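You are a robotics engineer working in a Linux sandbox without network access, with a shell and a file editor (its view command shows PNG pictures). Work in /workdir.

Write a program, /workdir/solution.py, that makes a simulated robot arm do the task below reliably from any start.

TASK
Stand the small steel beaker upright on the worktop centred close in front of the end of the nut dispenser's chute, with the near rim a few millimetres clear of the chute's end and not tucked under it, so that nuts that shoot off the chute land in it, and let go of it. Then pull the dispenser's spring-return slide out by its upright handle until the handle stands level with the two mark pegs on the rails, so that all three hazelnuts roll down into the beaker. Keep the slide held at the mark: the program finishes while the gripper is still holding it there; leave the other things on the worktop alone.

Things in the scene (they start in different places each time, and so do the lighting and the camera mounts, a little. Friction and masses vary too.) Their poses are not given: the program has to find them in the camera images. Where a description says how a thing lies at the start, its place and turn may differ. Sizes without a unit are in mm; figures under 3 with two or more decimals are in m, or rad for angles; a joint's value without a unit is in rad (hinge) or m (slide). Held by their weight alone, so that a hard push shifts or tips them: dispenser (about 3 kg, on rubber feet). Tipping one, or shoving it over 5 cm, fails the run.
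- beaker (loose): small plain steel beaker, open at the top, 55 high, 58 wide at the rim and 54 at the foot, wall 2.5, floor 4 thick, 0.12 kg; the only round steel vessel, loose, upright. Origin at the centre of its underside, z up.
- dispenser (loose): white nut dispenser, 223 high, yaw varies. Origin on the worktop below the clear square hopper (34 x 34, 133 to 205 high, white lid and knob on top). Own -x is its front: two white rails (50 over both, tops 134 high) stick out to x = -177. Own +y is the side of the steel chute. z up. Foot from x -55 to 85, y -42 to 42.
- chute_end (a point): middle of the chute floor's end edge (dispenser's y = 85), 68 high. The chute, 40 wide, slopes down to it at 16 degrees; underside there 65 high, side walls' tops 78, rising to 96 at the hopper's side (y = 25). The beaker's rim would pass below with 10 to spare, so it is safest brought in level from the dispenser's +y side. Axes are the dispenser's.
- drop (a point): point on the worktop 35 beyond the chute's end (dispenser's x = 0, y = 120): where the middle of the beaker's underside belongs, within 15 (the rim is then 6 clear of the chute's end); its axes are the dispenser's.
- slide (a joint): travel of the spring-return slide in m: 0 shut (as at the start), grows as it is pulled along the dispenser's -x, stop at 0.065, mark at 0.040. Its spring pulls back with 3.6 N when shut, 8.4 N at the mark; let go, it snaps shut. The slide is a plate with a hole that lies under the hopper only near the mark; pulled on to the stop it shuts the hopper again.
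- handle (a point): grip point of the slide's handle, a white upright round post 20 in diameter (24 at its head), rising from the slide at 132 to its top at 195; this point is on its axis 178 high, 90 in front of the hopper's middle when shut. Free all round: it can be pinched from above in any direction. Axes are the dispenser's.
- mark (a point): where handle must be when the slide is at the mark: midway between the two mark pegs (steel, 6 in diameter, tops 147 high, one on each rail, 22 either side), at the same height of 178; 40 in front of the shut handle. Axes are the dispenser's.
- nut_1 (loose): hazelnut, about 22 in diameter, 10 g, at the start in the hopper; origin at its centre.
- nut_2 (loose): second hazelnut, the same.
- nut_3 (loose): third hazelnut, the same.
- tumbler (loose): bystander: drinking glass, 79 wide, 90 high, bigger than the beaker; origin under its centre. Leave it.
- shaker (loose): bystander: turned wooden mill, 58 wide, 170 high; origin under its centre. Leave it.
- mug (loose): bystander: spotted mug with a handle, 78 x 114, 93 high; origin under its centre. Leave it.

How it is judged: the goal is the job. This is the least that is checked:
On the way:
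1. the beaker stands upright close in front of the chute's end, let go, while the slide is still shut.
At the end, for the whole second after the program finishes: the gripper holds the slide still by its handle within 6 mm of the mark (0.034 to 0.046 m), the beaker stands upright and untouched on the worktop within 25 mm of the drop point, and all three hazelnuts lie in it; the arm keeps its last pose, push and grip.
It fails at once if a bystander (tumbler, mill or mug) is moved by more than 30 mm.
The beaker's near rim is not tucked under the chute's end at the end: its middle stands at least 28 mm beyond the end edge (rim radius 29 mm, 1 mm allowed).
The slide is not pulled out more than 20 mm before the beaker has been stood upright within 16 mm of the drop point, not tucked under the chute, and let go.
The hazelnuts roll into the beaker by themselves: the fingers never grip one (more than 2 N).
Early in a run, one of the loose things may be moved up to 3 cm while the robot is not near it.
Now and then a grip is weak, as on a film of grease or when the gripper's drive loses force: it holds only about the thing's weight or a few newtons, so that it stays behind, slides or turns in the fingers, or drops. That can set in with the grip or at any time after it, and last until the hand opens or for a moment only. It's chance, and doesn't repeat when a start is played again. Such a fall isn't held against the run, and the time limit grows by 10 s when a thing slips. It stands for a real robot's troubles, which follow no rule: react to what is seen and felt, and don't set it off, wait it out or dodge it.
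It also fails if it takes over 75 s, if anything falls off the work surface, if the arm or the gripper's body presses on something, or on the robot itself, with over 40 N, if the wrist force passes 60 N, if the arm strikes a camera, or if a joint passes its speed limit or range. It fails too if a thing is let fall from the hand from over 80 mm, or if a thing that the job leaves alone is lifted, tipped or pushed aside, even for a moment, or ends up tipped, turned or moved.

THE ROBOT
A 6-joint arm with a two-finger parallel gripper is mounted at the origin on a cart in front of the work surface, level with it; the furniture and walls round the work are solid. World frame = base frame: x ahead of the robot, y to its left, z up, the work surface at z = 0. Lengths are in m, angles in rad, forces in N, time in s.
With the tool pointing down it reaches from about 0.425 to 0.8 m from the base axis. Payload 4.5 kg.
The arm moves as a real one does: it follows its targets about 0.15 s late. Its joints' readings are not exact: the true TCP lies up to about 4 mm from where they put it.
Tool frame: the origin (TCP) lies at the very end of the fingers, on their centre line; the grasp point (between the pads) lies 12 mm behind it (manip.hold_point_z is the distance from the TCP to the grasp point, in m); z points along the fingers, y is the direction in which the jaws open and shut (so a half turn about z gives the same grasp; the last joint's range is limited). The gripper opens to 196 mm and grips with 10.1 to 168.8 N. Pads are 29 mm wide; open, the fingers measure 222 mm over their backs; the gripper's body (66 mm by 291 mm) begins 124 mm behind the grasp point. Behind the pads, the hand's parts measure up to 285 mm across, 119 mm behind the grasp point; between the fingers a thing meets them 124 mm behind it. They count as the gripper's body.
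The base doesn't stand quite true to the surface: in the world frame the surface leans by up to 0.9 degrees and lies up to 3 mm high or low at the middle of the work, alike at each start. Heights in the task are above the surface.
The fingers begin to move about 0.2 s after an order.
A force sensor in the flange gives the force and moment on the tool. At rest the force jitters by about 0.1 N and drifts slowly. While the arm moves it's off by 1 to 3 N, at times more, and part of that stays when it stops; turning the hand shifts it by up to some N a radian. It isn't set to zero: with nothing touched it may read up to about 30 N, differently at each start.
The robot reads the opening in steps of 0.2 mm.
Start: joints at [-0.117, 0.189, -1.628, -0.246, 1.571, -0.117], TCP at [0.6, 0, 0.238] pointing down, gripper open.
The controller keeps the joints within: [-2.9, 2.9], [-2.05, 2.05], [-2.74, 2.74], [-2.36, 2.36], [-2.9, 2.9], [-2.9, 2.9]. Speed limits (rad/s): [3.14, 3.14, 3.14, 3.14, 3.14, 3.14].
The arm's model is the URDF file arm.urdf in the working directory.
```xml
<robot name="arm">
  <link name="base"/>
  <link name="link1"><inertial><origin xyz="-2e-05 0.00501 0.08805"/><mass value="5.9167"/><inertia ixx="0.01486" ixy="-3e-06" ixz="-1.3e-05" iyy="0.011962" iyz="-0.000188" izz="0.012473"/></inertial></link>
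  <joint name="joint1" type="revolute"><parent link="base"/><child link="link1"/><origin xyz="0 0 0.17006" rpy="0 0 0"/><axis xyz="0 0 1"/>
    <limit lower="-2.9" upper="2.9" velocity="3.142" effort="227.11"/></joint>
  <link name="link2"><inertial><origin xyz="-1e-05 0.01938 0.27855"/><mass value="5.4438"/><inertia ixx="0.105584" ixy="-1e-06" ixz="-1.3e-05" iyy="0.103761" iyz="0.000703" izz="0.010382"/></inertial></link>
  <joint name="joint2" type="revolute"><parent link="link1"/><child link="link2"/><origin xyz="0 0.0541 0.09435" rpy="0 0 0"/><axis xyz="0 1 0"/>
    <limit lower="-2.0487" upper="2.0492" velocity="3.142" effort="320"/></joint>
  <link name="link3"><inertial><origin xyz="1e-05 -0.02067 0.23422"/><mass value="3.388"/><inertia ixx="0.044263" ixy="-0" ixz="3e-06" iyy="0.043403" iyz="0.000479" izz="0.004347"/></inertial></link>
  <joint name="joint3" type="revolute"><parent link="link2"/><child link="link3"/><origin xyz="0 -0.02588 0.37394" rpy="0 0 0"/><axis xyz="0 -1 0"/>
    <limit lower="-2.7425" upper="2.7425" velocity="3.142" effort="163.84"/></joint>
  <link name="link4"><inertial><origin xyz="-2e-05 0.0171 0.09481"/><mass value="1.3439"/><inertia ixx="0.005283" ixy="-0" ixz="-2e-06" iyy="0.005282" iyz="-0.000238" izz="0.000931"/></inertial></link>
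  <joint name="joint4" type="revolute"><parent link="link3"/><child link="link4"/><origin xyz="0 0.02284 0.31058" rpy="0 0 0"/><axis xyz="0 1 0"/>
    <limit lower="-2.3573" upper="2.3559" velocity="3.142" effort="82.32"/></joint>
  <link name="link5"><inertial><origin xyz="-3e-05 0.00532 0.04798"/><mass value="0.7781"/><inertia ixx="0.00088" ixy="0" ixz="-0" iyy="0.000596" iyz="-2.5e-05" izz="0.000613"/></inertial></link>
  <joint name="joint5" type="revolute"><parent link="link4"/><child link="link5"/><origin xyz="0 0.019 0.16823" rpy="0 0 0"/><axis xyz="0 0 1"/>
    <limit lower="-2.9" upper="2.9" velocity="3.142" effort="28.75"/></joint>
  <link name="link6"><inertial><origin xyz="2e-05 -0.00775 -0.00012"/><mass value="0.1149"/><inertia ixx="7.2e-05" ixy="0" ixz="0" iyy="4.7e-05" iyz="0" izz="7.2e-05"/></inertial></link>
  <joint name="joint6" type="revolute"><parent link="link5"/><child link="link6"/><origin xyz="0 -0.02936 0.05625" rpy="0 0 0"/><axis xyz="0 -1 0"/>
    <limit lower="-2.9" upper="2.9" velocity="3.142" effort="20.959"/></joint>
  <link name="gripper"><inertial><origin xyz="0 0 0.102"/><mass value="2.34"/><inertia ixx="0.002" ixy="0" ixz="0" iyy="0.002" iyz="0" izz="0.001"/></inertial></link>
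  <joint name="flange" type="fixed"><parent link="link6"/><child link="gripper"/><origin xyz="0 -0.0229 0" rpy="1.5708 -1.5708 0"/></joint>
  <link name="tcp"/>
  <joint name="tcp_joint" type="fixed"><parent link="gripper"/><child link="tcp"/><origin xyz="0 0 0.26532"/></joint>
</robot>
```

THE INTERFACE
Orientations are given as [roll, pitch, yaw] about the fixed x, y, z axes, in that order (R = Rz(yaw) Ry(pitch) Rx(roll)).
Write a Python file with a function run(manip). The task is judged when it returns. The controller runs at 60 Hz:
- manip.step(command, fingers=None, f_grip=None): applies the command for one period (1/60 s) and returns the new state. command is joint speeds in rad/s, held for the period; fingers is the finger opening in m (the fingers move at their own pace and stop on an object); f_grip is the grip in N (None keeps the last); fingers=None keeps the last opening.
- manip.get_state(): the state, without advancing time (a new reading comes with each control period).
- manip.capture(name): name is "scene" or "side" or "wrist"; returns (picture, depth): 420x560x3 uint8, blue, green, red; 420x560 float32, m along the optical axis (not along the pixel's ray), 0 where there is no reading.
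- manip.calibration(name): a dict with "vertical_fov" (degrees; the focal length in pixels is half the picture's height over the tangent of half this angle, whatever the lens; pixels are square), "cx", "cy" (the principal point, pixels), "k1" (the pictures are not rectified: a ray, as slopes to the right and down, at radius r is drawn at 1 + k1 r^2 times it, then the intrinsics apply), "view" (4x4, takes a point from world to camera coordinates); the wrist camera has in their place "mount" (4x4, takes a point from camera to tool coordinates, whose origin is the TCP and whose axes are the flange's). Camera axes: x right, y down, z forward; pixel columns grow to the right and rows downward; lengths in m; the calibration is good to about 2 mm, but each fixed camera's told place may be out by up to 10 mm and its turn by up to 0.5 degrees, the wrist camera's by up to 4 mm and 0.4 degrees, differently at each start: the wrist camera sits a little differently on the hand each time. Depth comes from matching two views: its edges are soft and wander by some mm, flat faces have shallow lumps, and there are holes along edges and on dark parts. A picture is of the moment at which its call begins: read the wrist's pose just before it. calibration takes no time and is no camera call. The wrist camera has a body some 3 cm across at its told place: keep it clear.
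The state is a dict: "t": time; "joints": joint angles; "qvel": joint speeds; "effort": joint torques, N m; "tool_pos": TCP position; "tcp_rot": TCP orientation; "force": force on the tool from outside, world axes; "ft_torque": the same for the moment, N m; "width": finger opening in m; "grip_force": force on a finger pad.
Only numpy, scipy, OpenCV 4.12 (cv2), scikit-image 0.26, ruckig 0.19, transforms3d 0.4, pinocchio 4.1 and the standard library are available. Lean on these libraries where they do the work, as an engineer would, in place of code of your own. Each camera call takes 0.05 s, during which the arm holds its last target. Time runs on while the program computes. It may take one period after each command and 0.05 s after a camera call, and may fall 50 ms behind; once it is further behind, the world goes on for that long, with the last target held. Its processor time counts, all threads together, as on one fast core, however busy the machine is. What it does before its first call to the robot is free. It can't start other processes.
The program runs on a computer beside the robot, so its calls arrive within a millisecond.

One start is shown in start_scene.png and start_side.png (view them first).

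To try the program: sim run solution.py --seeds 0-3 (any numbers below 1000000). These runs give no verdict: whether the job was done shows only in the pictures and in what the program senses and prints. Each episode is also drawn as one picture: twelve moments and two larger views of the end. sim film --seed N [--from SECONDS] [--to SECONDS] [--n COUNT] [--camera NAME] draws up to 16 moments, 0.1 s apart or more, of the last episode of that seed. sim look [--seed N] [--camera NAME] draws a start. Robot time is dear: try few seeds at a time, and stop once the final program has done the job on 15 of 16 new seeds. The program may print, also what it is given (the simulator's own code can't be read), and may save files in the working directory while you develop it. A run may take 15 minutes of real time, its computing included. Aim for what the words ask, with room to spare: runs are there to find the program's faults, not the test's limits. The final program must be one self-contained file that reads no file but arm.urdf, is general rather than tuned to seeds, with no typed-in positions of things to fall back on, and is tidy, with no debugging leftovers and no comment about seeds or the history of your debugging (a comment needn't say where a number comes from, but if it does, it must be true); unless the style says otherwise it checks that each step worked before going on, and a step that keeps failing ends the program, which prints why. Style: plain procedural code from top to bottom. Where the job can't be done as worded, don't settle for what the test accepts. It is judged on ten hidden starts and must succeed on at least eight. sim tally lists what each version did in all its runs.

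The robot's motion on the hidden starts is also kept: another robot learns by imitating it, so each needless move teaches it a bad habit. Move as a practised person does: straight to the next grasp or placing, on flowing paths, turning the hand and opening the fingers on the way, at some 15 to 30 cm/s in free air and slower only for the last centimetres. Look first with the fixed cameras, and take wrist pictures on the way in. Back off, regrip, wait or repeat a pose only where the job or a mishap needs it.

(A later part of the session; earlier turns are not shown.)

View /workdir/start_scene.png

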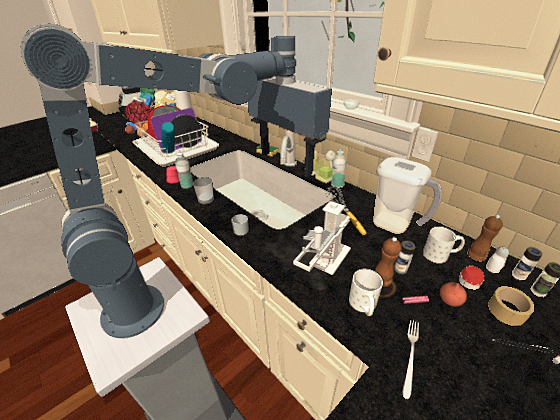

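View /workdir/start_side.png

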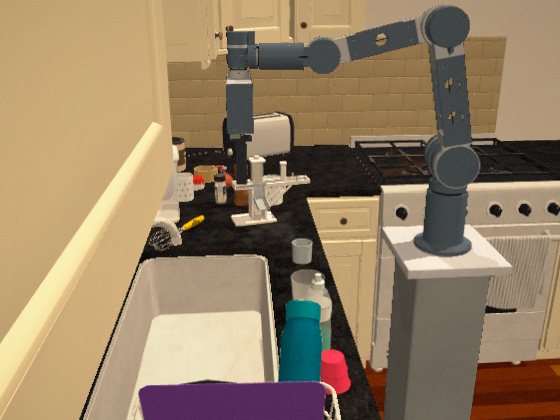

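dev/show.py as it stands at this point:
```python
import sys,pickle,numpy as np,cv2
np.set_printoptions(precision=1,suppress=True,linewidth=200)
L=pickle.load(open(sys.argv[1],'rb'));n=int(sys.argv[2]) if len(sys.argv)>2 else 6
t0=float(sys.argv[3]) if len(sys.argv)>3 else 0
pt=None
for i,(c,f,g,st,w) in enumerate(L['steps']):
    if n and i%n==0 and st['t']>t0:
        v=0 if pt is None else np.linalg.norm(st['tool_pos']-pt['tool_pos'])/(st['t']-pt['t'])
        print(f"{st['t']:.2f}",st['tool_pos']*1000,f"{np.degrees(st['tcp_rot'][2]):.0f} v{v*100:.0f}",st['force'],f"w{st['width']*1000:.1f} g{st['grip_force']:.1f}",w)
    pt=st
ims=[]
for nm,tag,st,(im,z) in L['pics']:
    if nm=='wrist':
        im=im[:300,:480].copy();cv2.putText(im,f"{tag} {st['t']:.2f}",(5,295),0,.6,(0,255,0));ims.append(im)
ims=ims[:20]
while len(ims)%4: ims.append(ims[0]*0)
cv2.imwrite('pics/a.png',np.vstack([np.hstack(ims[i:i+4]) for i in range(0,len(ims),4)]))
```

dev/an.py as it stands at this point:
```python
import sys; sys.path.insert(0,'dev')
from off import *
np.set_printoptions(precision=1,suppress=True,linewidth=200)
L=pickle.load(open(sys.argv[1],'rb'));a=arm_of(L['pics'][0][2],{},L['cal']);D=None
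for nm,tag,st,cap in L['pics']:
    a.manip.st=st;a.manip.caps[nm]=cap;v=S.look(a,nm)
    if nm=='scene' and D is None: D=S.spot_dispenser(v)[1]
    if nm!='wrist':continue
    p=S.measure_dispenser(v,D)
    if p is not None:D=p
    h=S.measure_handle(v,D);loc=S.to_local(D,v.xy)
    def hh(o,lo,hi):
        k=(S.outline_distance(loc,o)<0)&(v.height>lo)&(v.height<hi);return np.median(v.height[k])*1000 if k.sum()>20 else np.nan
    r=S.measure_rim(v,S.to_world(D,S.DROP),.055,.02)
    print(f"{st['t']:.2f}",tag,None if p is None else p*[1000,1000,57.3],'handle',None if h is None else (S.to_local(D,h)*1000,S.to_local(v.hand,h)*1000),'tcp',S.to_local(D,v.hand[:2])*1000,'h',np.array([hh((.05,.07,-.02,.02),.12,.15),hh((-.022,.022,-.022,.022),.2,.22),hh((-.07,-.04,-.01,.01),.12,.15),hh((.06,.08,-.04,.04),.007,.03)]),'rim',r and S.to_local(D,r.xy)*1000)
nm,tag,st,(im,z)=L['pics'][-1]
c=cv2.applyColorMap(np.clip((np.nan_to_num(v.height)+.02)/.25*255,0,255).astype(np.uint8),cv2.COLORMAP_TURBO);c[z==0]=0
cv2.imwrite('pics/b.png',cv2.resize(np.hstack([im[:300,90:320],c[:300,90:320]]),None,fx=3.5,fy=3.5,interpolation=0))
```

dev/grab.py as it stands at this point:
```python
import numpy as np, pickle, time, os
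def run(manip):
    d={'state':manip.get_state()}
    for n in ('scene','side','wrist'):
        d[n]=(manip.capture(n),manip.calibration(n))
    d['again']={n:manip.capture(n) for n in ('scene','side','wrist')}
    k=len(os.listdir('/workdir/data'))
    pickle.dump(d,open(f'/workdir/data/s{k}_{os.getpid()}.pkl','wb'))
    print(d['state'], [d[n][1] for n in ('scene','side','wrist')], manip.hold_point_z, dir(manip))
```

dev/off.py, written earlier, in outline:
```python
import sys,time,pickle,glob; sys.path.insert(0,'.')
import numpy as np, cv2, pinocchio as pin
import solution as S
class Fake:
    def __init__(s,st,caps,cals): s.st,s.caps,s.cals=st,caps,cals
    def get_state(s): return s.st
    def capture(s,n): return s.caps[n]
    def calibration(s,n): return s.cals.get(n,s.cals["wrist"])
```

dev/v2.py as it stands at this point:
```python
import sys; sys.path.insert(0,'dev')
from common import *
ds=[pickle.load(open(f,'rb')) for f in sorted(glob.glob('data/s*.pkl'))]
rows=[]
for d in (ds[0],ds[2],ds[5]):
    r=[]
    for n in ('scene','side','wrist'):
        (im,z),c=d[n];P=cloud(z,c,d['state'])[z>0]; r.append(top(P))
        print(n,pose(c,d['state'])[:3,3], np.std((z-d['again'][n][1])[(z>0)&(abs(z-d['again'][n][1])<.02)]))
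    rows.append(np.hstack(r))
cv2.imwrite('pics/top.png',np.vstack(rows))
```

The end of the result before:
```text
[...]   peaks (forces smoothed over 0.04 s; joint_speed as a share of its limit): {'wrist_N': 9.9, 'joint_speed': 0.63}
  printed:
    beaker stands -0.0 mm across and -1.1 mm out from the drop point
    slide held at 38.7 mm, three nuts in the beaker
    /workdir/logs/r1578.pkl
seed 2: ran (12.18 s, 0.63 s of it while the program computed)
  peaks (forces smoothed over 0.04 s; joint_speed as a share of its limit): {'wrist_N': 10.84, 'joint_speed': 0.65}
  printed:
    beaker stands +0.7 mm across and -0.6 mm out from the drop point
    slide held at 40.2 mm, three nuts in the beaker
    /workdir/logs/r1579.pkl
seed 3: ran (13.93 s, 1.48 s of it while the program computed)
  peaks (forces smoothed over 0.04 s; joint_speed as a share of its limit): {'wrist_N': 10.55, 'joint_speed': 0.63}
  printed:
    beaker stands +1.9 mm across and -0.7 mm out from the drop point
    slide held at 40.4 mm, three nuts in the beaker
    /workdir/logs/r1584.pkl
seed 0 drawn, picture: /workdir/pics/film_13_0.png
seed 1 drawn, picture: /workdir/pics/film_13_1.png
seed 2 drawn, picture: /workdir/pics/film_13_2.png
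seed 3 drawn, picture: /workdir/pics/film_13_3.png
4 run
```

```bash
cd /workdir; python dev/show.py logs/r1580.pkl 5 3; python dev/an.py logs/r1580.pkl
```

View /workdir/pics/a.png

View /workdir/pics/film_13_0.png

```text
3.08 [476.8 121.1  23.4] -78 v0 [ 8.5 -2.  -7.1] w64.4 g0.0 close_fingers/grasp_beaker
3.17 [476.9 121.1  23.3] -78 v0 [ 6.9 -2.5 -4.7] w56.2 g24.9 close_fingers/grasp_beaker
3.25 [477.  121.2  23.3] -78 v0 [ 6.7 -3.  -1.8] w56.2 g24.9 hold/carry_beaker
3.33 [476.8 121.2  23.2] -78 v0 [ 8.5 -2.2 -6.9] w55.6 g25.0 hold/carry_beaker
3.42 [475.5 121.   23.4] -78 v3 [  7.   -2.3 -10.4] w55.6 g25.0 hold/carry_beaker
3.50 [474.8 121.   27.3] -78 v7 [  7.9  -1.6 -10.9] w55.6 g25.0 hold/carry_beaker
3.58 [475.5 121.   34. ] -78 v8 [ 7.9 -2.4 -8.7] w55.6 g25.0 hold/carry_beaker
3.72 [477.7 117.7  40.8] -78 v6 [ 7.6 -2.4 -8.8] w55.6 g25.0 follow/carry_beaker
3.80 [479.5 113.4  41.9] -78 v7 [ 7.1 -0.5 -8.2] w55.6 g25.0 follow/carry_beaker
3.88 [483.1 104.7  42.8] -78 v14 [ 7.9 -0.2 -8.8] w55.6 g25.0 follow/carry_beaker
3.97 [488.9  91.4  43.3] -78 v19 [ 7.  -1.  -9.6] w55.6 g25.0 follow/carry_beaker
4.05 [495.3  75.6  43.3] -78 v21 [ 7.8 -1.5 -8.7] w55.6 g25.0 follow/carry_beaker
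4.13 [502.   59.1  43.4] -78 v21 [ 8. -5. -9.] w55.6 g25.0 follow/carry_beaker
4.27 [510.3  38.3  43.4] -78 v12 [ 8.  -3.1 -8.5] w55.6 g25.0 follow/carry_beaker
4.35 [513.8  29.5  43. ] -78 v11 [ 7.3 -3.3 -9.8] w55.6 g25.0 follow/carry_beaker
4.43 [518.6  21.9  42.3] -78 v11 [ 6.3 -1.9 -8.4] w55.6 g25.0 follow/carry_beaker
4.52 [525.3  15.4  41. ] -78 v12 [ 6.9 -2.  -9.2] w55.6 g25.0 follow/carry_beaker
4.60 [533.4   9.3  39.2] -78 v13 [ 7.8 -1.5 -8.7] w55.6 g25.0 follow/carry_beaker
4.68 [542.    3.4  37.2] -78 v13 [ 6.8 -4.  -7.9] w55.6 g25.0 follow/carry_beaker
4.77 [550.5  -2.4  35.2] -78 v12 [ 6.8 -3.7 -8.6] w55.6 g25.0 follow/carry_beaker
4.90 [560.   -8.8  33. ] -79 v5 [ 8.6 -2.8 -8.9] w55.6 g25.0 touch_down/carry_beaker
4.98 [562.4 -10.6  32.2] -79 v3 [ 8.4 -2.1 -8. ] w55.6 g25.0 touch_down/carry_beaker
5.07 [563.3 -12.6  30.3] -79 v4 [ 7.7 -2.4 -9.3] w55.6 g25.0 touch_down/carry_beaker
5.15 [564.3 -15.   28.1] -79 v4 [ 6.4 -2.9 -9.1] w55.6 g25.0 touch_down/carry_beaker
5.23 [565.  -16.4  25.9] -79 v3 [ 7.9 -2.8 -8.5] w55.6 g25.0 touch_down/carry_beaker
5.32 [565.7 -16.9  24. ] -79 v2 [ 8.2 -2.3 -9.6] w55.6 g25.0 touch_down/carry_beaker
5.40 [566. -17.  23.] -79 v1 [ 6.9 -1.3 -6.4] w55.6 g25.0 touch_down/carry_beaker
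5.48 [565.9 -17.   22.5] -79 v0 [ 7.4 -1.8 -5.8] w55.4 g25.0 touch_down/carry_beaker
5.57 [565.8 -17.   22.4] -79 v0 [ 7.6 -2.1 -5.8] w55.4 g25.0 touch_down/carry_beaker
5.65 [565.8 -17.   22.3] -79 v0 [ 7.7 -1.6 -5.6] w55.4 g25.0 open_fingers/leave_beaker
5.73 [565.7 -17.   22.2] -79 v0 [ 8.5 -2.  -5.3] w55.4 g25.0 open_fingers/leave_beaker
5.82 [565.5 -17.   22. ] -79 v1 [ 8.  -2.  -6.9] w60.3 g0.0 open_fingers/leave_beaker
5.90 [565.4 -17.   21.9] -79 v0 [ 7.9 -2.2 -6.8] w76.0 g0.0 hold/leave_beaker
5.98 [565.4 -17.   21.9] -79 v0 [ 7.7 -2.3 -6.9] w88.8 g0.0 hold/leave_beaker
6.07 [564.4 -16.9  22.4] -79 v3 [ 7.9 -1.6 -8.5] w91.4 g0.0 hold/leave_beaker
6.15 [563.8 -16.8  27.2] -79 v9 [ 7.7 -1.8 -9. ] w91.9 g0.0 hold/leave_beaker
6.23 [563.6 -17.   37.7] -79 v15 [ 6.9 -2.8 -9.1] w91.9 g0.0 hold/leave_beaker
6.32 [562.6 -17.5  53.1] -78 v21 [ 6.7 -3.2 -8. ] w91.9 g0.0 hold/leave_beaker
6.45 [559.8 -18.9  82.9] -75 v19 [ 8.1 -1.2 -5.4] w91.9 g0.0 follow/recover_beaker
6.53 [557.2 -19.6  96.4] -73 v16 [ 5.9 -2.9 -6.6] w91.9 g0.0 follow/recover_beaker
6.62 [555.4 -20.2 106.6] -72 v9 [ 7.1 -0.9 -5.1] w91.9 g0.0 hold/recover_beaker
6.80 [553.6 -20.5 111.7] -71 v2 [ 7.2 -1.2 -7.5] w91.9 g0.0 reach_over_beaker/place_beaker
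6.88 [553.4 -20.5 112. ] -71 v0 [ 7.6 -0.9 -7.8] w91.9 g0.0 follow/follow_down
6.97 [553.3 -20.5 112.8] -71 v2 [ 7.2 -1.4 -8.4] w91.9 g0.0 follow/follow_down
7.05 [553.5 -21.  115.3] -71 v4 [ 7.3 -1.1 -7.4] w91.9 g0.0 follow/follow_down
7.13 [554.8 -23.7 118.5] -71 v6 [ 6.6  0.7 -6. ] w91.9 g0.0 follow/follow_down
7.22 [557.4 -30.3 120.9] -72 v11 [ 6.7  1.3 -6.7] w91.9 g0.0 follow/follow_down
7.30 [561.1 -40.9 121.6] -74 v15 [ 7.5 -0.9 -7.4] w91.9 g0.0 follow/follow_down
7.38 [565.2 -53.3 121.4] -75 v16 [ 8.  -1.9 -6.9] w91.9 g0.0 follow/follow_down
7.47 [568.7 -64.3 121.2] -77 v12 [ 7.8 -2.2 -7.2] w91.9 g0.0 follow/follow_down
7.55 [570.9 -71.4 120.9] -78 v7 [ 8.6 -2.7 -7.1] w91.9 g0.0 follow/follow_down
7.63 [571.8 -74.6 120. ] -78 v3 [ 7.6 -2.4 -6.4] w91.9 g0.0 follow/follow_down
7.72 [572.9 -75.7 116.9] -79 v6 [ 8.2 -1.8 -5.2] w91.9 g0.0 follow/follow_down
7.85 [572.7 -75.9 104.8] -79 v9 [ 8.1 -2.  -5.4] w91.9 g0.0 follow/grasp_beaker
7.93 [573.3 -76.1  94.1] -79 v16 [ 7.7 -0.2 -3.4] w91.9 g0.0 follow/grasp_beaker
8.02 [573.6 -76.   77.3] -79 v22 [ 7.5 -3.3 -5.8] w91.9 g0.0 follow/grasp_beaker
8.10 [573.3 -75.8  57.6] -79 v24 [ 8.2 -2.  -6.9] w91.9 g0.0 follow/grasp_beaker
8.18 [572.5 -75.6  40.3] -79 v18 [ 7.7 -1.6 -9. ] w91.9 g0.0 close_fingers/grasp_beaker
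8.27 [571.9 -75.4  29.6] -79 v9 [ 7.8 -1.9 -9.4] w91.9 g0.0 close_fingers/grasp_beaker
8.35 [572.1 -75.4  25.6] -79 v3 [ 7.2 -3.2 -7.1] w91.9 g0.0 close_fingers/grasp_beaker
8.43 [572.7 -75.4  24.8] -79 v1 [ 7.3 -2.8 -6.8] w81.5 g0.0 close_fingers/grasp_beaker
8.52 [573.  -75.3  24.7] -79 v0 [ 7.5 -2.3 -6.9] w64.4 g0.0 close_fingers/grasp_beaker
8.60 [573.  -75.1  24.6] -79 v0 [ 7.8 -2.4 -6.7] w46.1 g0.0 close_fingers/grasp_beaker
8.68 [573.2 -74.7  24.6] -79 v0 [ 7.3 -0.8 -3.7] w39.3 g25.0 close_fingers/grasp_beaker
8.77 [573.2 -74.7  24.6] -79 v0 [ 7.8 -0.6 -3.7] w39.3 g25.0 follow/recover_beaker
8.85 [573.2 -74.7  24.6] -79 v0 [ 7.9 -0.3 -3.6] w39.3 g25.0 hold/recover_beaker
8.93 [573.2 -74.7  24.6] -79 v0 [ 7.5 -0.1 -3.6] w39.3 g25.0 hold/recover_beaker
9.07 [573.2 -74.7  24.6] -79 v0 [ 7.1  0.3 -1.3] w39.3 g25.0 open_fingers/recover_beaker
9.15 [573.2 -74.7  24.6] -79 v0 [ 7.1  0.3 -1.1] w39.3 g25.0 open_fingers/recover_beaker
9.23 [573.2 -74.7  24.6] -79 v0 [ 7.   0.4 -1.1] w39.3 g25.0 open_fingers/recover_beaker
9.32 [572.7 -75.1  24.2] -79 v1 [ 7.8 -2.2 -7.1] w49.7 g0.0 open_fingers/recover_beaker
9.40 [572.5 -75.1  24. ] -79 v0 [ 8.3 -2.2 -6.9] w66.8 g0.0 open_fingers/recover_beaker
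9.48 [572.5 -75.1  24. ] -79 v0 [ 8.2 -2.2 -7. ] w84.6 g0.0 open_fingers/recover_beaker
9.62 [572.5 -75.1  24. ] -79 v0 [ 8.  -2.3 -6.9] w91.6 g0.0 follow/recover_beaker
9.70 [572.1 -75.   23.7] -79 v1 [ 8.2 -2.6 -7.9] w91.9 g0.0 follow/recover_beaker
9.78 [571.  -74.7  25.5] -79 v5 [ 7.4 -2.5 -9.5] w91.9 g0.0 follow/recover_beaker
9.87 [571.1 -74.7  32.9] -79 v12 [ 7.2 -2.5 -9.9] w91.9 g0.0 follow/recover_beaker
9.95 [571.5 -74.8  45.4] -79 v17 [ 7.3 -1.8 -9.9] w91.9 g0.0 follow/recover_beaker
10.03 [571.8 -74.9  62.2] -79 v22 [  8.3   0.1 -10. ] w91.9 g0.0 follow/recover_beaker
10.12 [572.4 -75.   80.7] -79 v22 [ 9.7 -2.5 -8.8] w91.9 g0.0 follow/recover_beaker
10.20 [572.7 -75.1  97.3] -79 v18 [ 7.1 -1.4 -7.1] w91.9 g0.0 follow/recover_beaker
10.28 [572.8 -75.2 109.4] -79 v12 [ 7.4 -2.6 -6. ] w91.9 g0.0 follow/recover_beaker
10.52 [572.2 -75.  119.5] -79 v3 [ 7.8 -1.9 -7.7] w91.9 g0.0 follow/run
10.60 [572.2 -75.  119.8] -79 v0 [ 8.2 -2.1 -7.2] w91.9 g0.0 follow/run
1.87 reach_over_beaker [ 588.  -135.4   11.6] handle None tcp [-53.8 265. ] h [ nan  nan  nan 12.3] rim None
2.27 grasp_beaker None handle None tcp [-56.3 272.2] h [nan nan nan nan] rim None
3.65 carry_beaker None handle None tcp [-57.7 273.1] h [nan nan nan nan] rim None
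4.13 steer_to_drop [ 586.2 -134.8   11.4] handle None tcp [-44.1 206.8] h [ nan  nan  nan 12.2] rim None
4.78 steer_to_drop [ 585.8 -134.8   11. ] handle None tcp [ -7.9 135.4] h [138.6   nan 132.5  12.4] rim [ -9.4 135. ]
6.35 leave_beaker [ 586.2 -134.2   11.3] handle (array([-90.4,   0.5]), array([115.8, -92.9])) tcp [ -0.9 119. ] h [138.7 213.8 132.6  12.4] rim [  0.7 111.9]
6.68 recover_beaker [ 586.3 -134.4   11.3] handle (array([-90.5,   0.3]), array([105.9, -96.3])) tcp [ -8.9 117.9] h [138.7 213.8 132.6  12.6] rim None
6.73 reach_over_beaker [ 586.2 -134.5   11.2] handle (array([-89.9,   0.1]), array([106. , -95.8])) tcp [ -9.3 118.1] h [138.7 213.8 132.7  12.5] rim [ -0.4 110.5]
7.72 grasp_beaker [ 586.9 -133.6   11.7] handle (array([-90.4,   1.4]), array([ 58.6, -88. ])) tcp [-2.  59.6] h [138.6 213.7 132.6  12.5] rim None
8.98 recover_beaker None handle (array([-85. ,   0.9]), array([ 60.1, -83.1])) tcp [-1.5 60.5] h [139.7 213.7 132.5   nan] rim None
9.48 recover_beaker None handle (array([-86.4,  -0.1]), array([ 60.9, -83.8])) tcp [-2.2 60.2] h [142.3 213.8 132.5   nan] rim None
10.35 recover_beaker [ 585.5 -133.9   12.7] handle (array([-90.2,   1.3]), array([ 61.1, -89.2])) tcp [ 0.5 60.1] h [138.6 213.7 132.5  12.4] rim [  1.1 113.2]
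```

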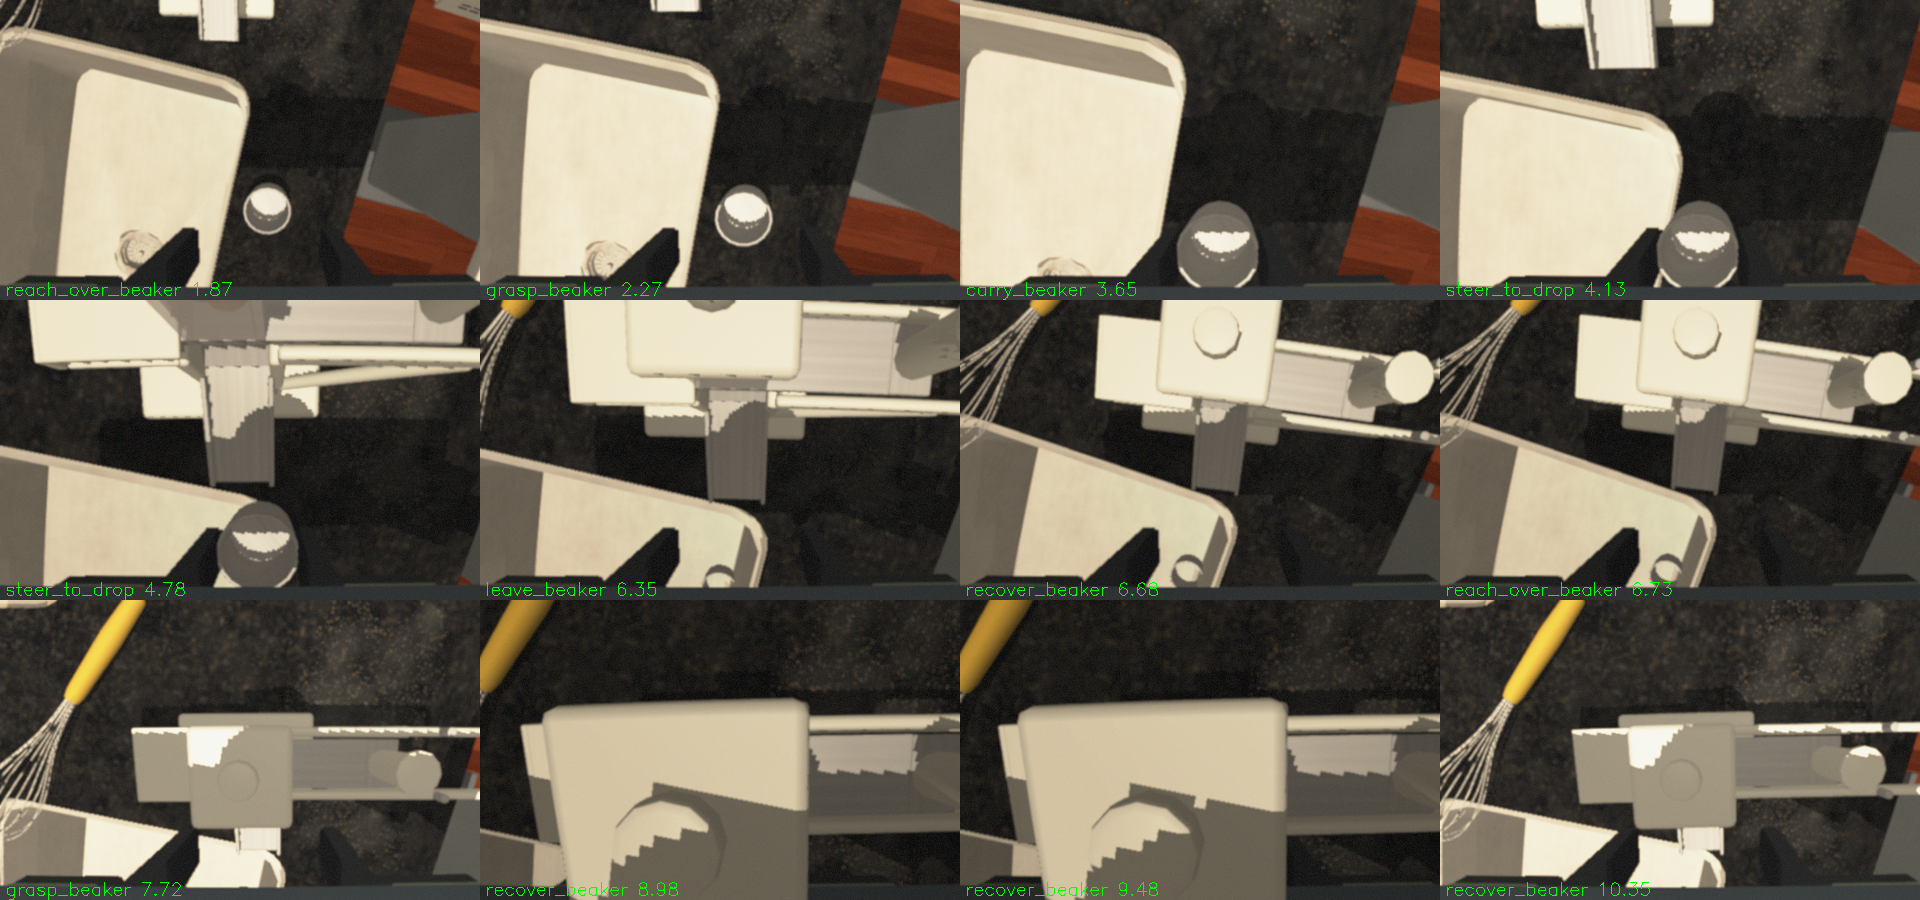

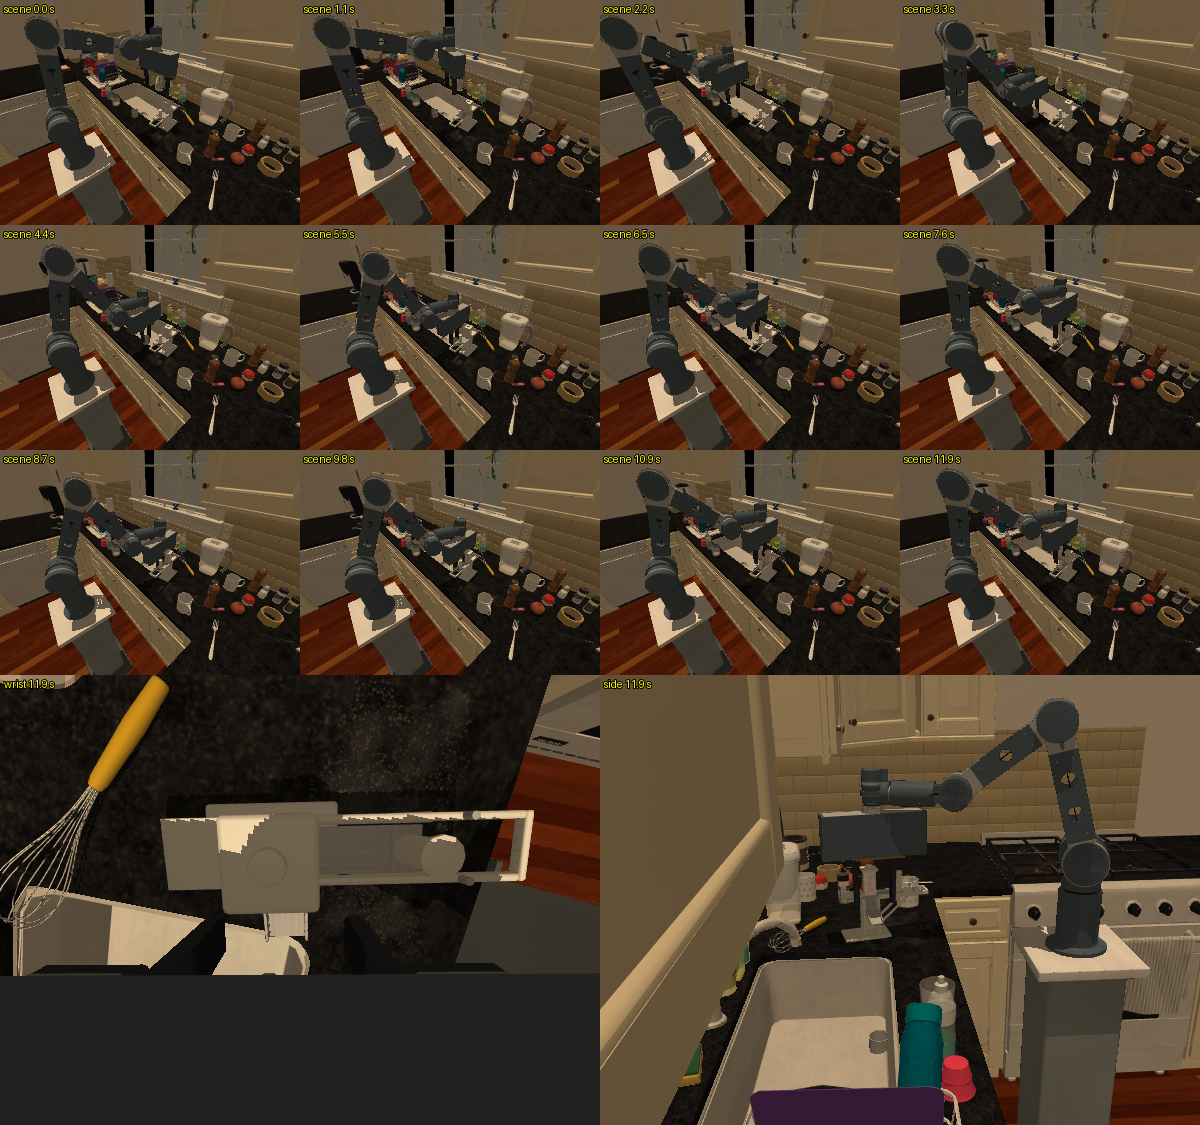

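```bash
cd /workdir; sed -i "s/    print(d\['state'\].*/    print(os.getpid())/; s/    d\['again'\].*//" dev/grab.py; sim run dev/grab.py --seeds 6-29 | grep -E "^seed|^    [0-9]" | paste - - | awk '{print $2,$NF}' | tr '\n' ' '
cat > dev/sink.py <<'E'
import sys; sys.path.insert(0,'dev')
from off import *
np.set_printoptions(precision=3,suppress=True,linewidth=200)
tiles=[]
for f in sorted(glob.glob('data/s*.pkl'),key=lambda f:int(f.split('_')[1][:-4])):
    d=pickle.load(open(f,'rb'));N=('scene','side','wrist')
    a=arm_of(d['state'],{n:d[n][0] for n in N},{n:d[n][1] for n in N})
    v=S.look(a,'scene');sb,b=S.spot_beaker(v);sd,D=S.spot_dispenser(v);w=S.look(a);p=S.measure_dispenser(w,D)
    if p is not None:D=p
    drop=S.to_world(D,S.DROP)
    below=w.height<-.004;eh=w.eye[2]-S.worktop_z(w,w.eye);cr=w.eye[:2]+(w.xy[below]-w.eye[:2])*(eh/(eh-w.height[below]))[:,None]
    flat=w.xy[abs(w.height)<.003]
    dv=np.sort(np.linalg.norm(cr-drop,axis=1))[5];df=np.sort(np.linalg.norm(flat-drop,axis=1))[5]
    print(f,f'{sb:.2f} {sd:.2f}',b,D[:2],round(np.degrees(D[2])),p is not None,'drop',drop,'void %.0f flat %.0f'%(dv*1000,df*1000))
    if dv<.035:
        t=np.zeros((400,400,3),np.uint8);px=lambda xy:np.round((np.array([.66,.08])-xy)/.0005).astype(int)
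        for xy,c in((cr,(160,60,0)),(flat,(120,120,120)),(w.xy[w.height>.05],(255,255,255))):
            i=px(xy);i=i[((i>=0)&(i<398)).all(1)]
            for u in range(3):
                for k in range(3):t[i[:,0]+u,i[:,1]+k]=c
        c=px(drop)[::-1];cv2.circle(t,tuple(map(int,c)),54,(0,0,255),1);cv2.circle(t,tuple(map(int,c)),3,(0,0,255),-1);cv2.putText(t,f[5:],(5,20),0,.6,(0,255,0));tiles.append(t)
while len(tiles)%4:tiles.append(tiles[0]*0)
cv2.imwrite('pics/a.png',np.vstack([np.hstack(tiles[i:i+4]) for i in range(0,len(tiles),4)]))
E
echo; python dev/sink.py
```

View /workdir/pics/a.png

```text
6: 1703 7: 1700 8: 1702 9: 1707 10: 1733 11: 1736 12: 1738 13: 1742 14: 1765 15: 1768 16: 1776 17: 1778 18: 1787 19: 1800 20: 1808 21: 1816 22: 1824 23: 1832 24: 1835 25: 1848 26: 1856 27: 1859 28: 1873 29: 1881 
data/s1_1000.pkl 0.75 0.81 [0.478 0.116] [ 0.586 -0.139] 12 True drop [ 0.561 -0.021] void 2 flat 11
data/s3_1003.pkl 0.77 0.82 [0.474 0.088] [ 0.552 -0.313] -24 True drop [ 0.601 -0.203] void 168 flat 2
data/s0_1005.pkl 0.84 0.50 [ 0.486 -0.016] [ 0.649 -0.159] 39 True drop [ 0.573 -0.066] void 37 flat 2
data/s2_1007.pkl 0.57 0.85 [0.478 0.156] [ 0.554 -0.32 ] -23 True drop [ 0.6  -0.21] void 177 flat 2
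data/s5_1039.pkl 0.89 0.77 [0.418 0.288] [ 0.543 -0.105] 14 True drop [0.514 0.011] void 18 flat 2
data/s4_1042.pkl 0.93 0.84 [0.478 0.104] [ 0.54 -0.25] -4 False drop [ 0.548 -0.13 ] void 100 flat 2
data/s7_1700.pkl 0.76 0.83 [0.454 0.052] [ 0.557 -0.327] -6 True drop [ 0.57  -0.207] void 175 flat 2
data/s8_1702.pkl 0.85 0.75 [0.418 0.148] [ 0.546 -0.195] 22 True drop [ 0.501 -0.083] void 77 flat 2
data/s6_1703.pkl 0.67 0.80 [0.446 0.148] [ 0.578 -0.22 ] 18 True drop [ 0.541 -0.106] void 79 flat 2
data/s9_1707.pkl 0.68 0.76 [0.446 0.224] [ 0.532 -0.266] 12 False drop [ 0.507 -0.149] void 129 flat 2
data/s10_1733.pkl 0.73 1.00 [0.422 0.26 ] [ 0.533 -0.358] -39 True drop [ 0.609 -0.264] void 234 flat 2
data/s13_1736.pkl 0.85 0.86 [ 0.442 -0.04 ] [ 0.546 -0.256] -8 True drop [ 0.563 -0.138] void 103 flat 2
data/s11_1738.pkl 0.68 0.91 [0.486 0.164] [ 0.541 -0.261] -32 True drop [ 0.605 -0.159] void 128 flat 2
data/s12_1742.pkl 0.75 0.85 [0.466 0.212] [ 0.561 -0.311] 3 True drop [ 0.554 -0.191] void 158 flat 2
data/s14_1765.pkl 0.80 0.74 [0.418 0.136] [ 0.5   -0.154] 28 False drop [ 0.444 -0.048] void 99 flat 12
data/s15_1768.pkl 0.90 0.86 [ 0.43  -0.004] [ 0.52 -0.3 ] -46 True drop [ 0.607 -0.217] void 189 flat 2
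data/s17_1776.pkl 0.97 0.86 [0.446 0.088] [ 0.546 -0.282] -3 True drop [ 0.553 -0.163] void 131 flat 2
data/s16_1778.pkl 0.75 0.85 [0.458 0.292] [ 0.541 -0.217] 5 True drop [ 0.532 -0.097] void 74 flat 2
data/s18_1787.pkl 0.73 0.92 [0.47  0.272] [ 0.501 -0.245] -11 True drop [ 0.523 -0.127] void 103 flat 2
data/s19_1800.pkl 1.01 0.85 [0.462 0.196] [ 0.583 -0.217] -37 True drop [ 0.656 -0.121] void 89 flat 2
data/s20_1808.pkl 0.84 0.91 [0.466 0.08 ] [ 0.508 -0.242] -12 False drop [ 0.533 -0.125] void 99 flat 3
data/s21_1816.pkl 0.98 0.92 [0.414 0.096] [ 0.532 -0.215] -35 True drop [ 0.602 -0.117] void 82 flat 2
data/s22_1824.pkl 0.94 0.93 [ 0.422 -0.028] [ 0.468 -0.338] -4 False drop [ 0.476 -0.218] void 206 flat 18
data/s23_1832.pkl 0.86 0.81 [0.458 0.016] [ 0.591 -0.166] -11 True drop [ 0.614 -0.048] void 15 flat 2
data/s24_1835.pkl 0.80 0.89 [0.45  0.116] [ 0.532 -0.196] -8 True drop [ 0.55  -0.077] void 54 flat 2
data/s25_1848.pkl 0.93 0.87 [ 0.486 -0.056] [ 0.559 -0.332] -2 True drop [ 0.562 -0.212] void 184 flat 2
data/s27_1856.pkl 1.03 0.61 [ 0.434 -0.028] [ 0.626 -0.147] 27 True drop [ 0.571 -0.04 ] void 11 flat 2
data/s26_1859.pkl 0.88 0.93 [0.482 0.108] [ 0.531 -0.183] -16 True drop [ 0.564 -0.068] void 33 flat 2
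data/s28_1873.pkl 0.61 0.91 [0.474 0.104] [ 0.53  -0.292] -14 True drop [ 0.56  -0.175] void 145 flat 2
data/s29_1881.pkl 0.71 0.79 [0.462 0.136] [ 0.574 -0.187] 12 True drop [ 0.55 -0.07] void 40 flat 3
```

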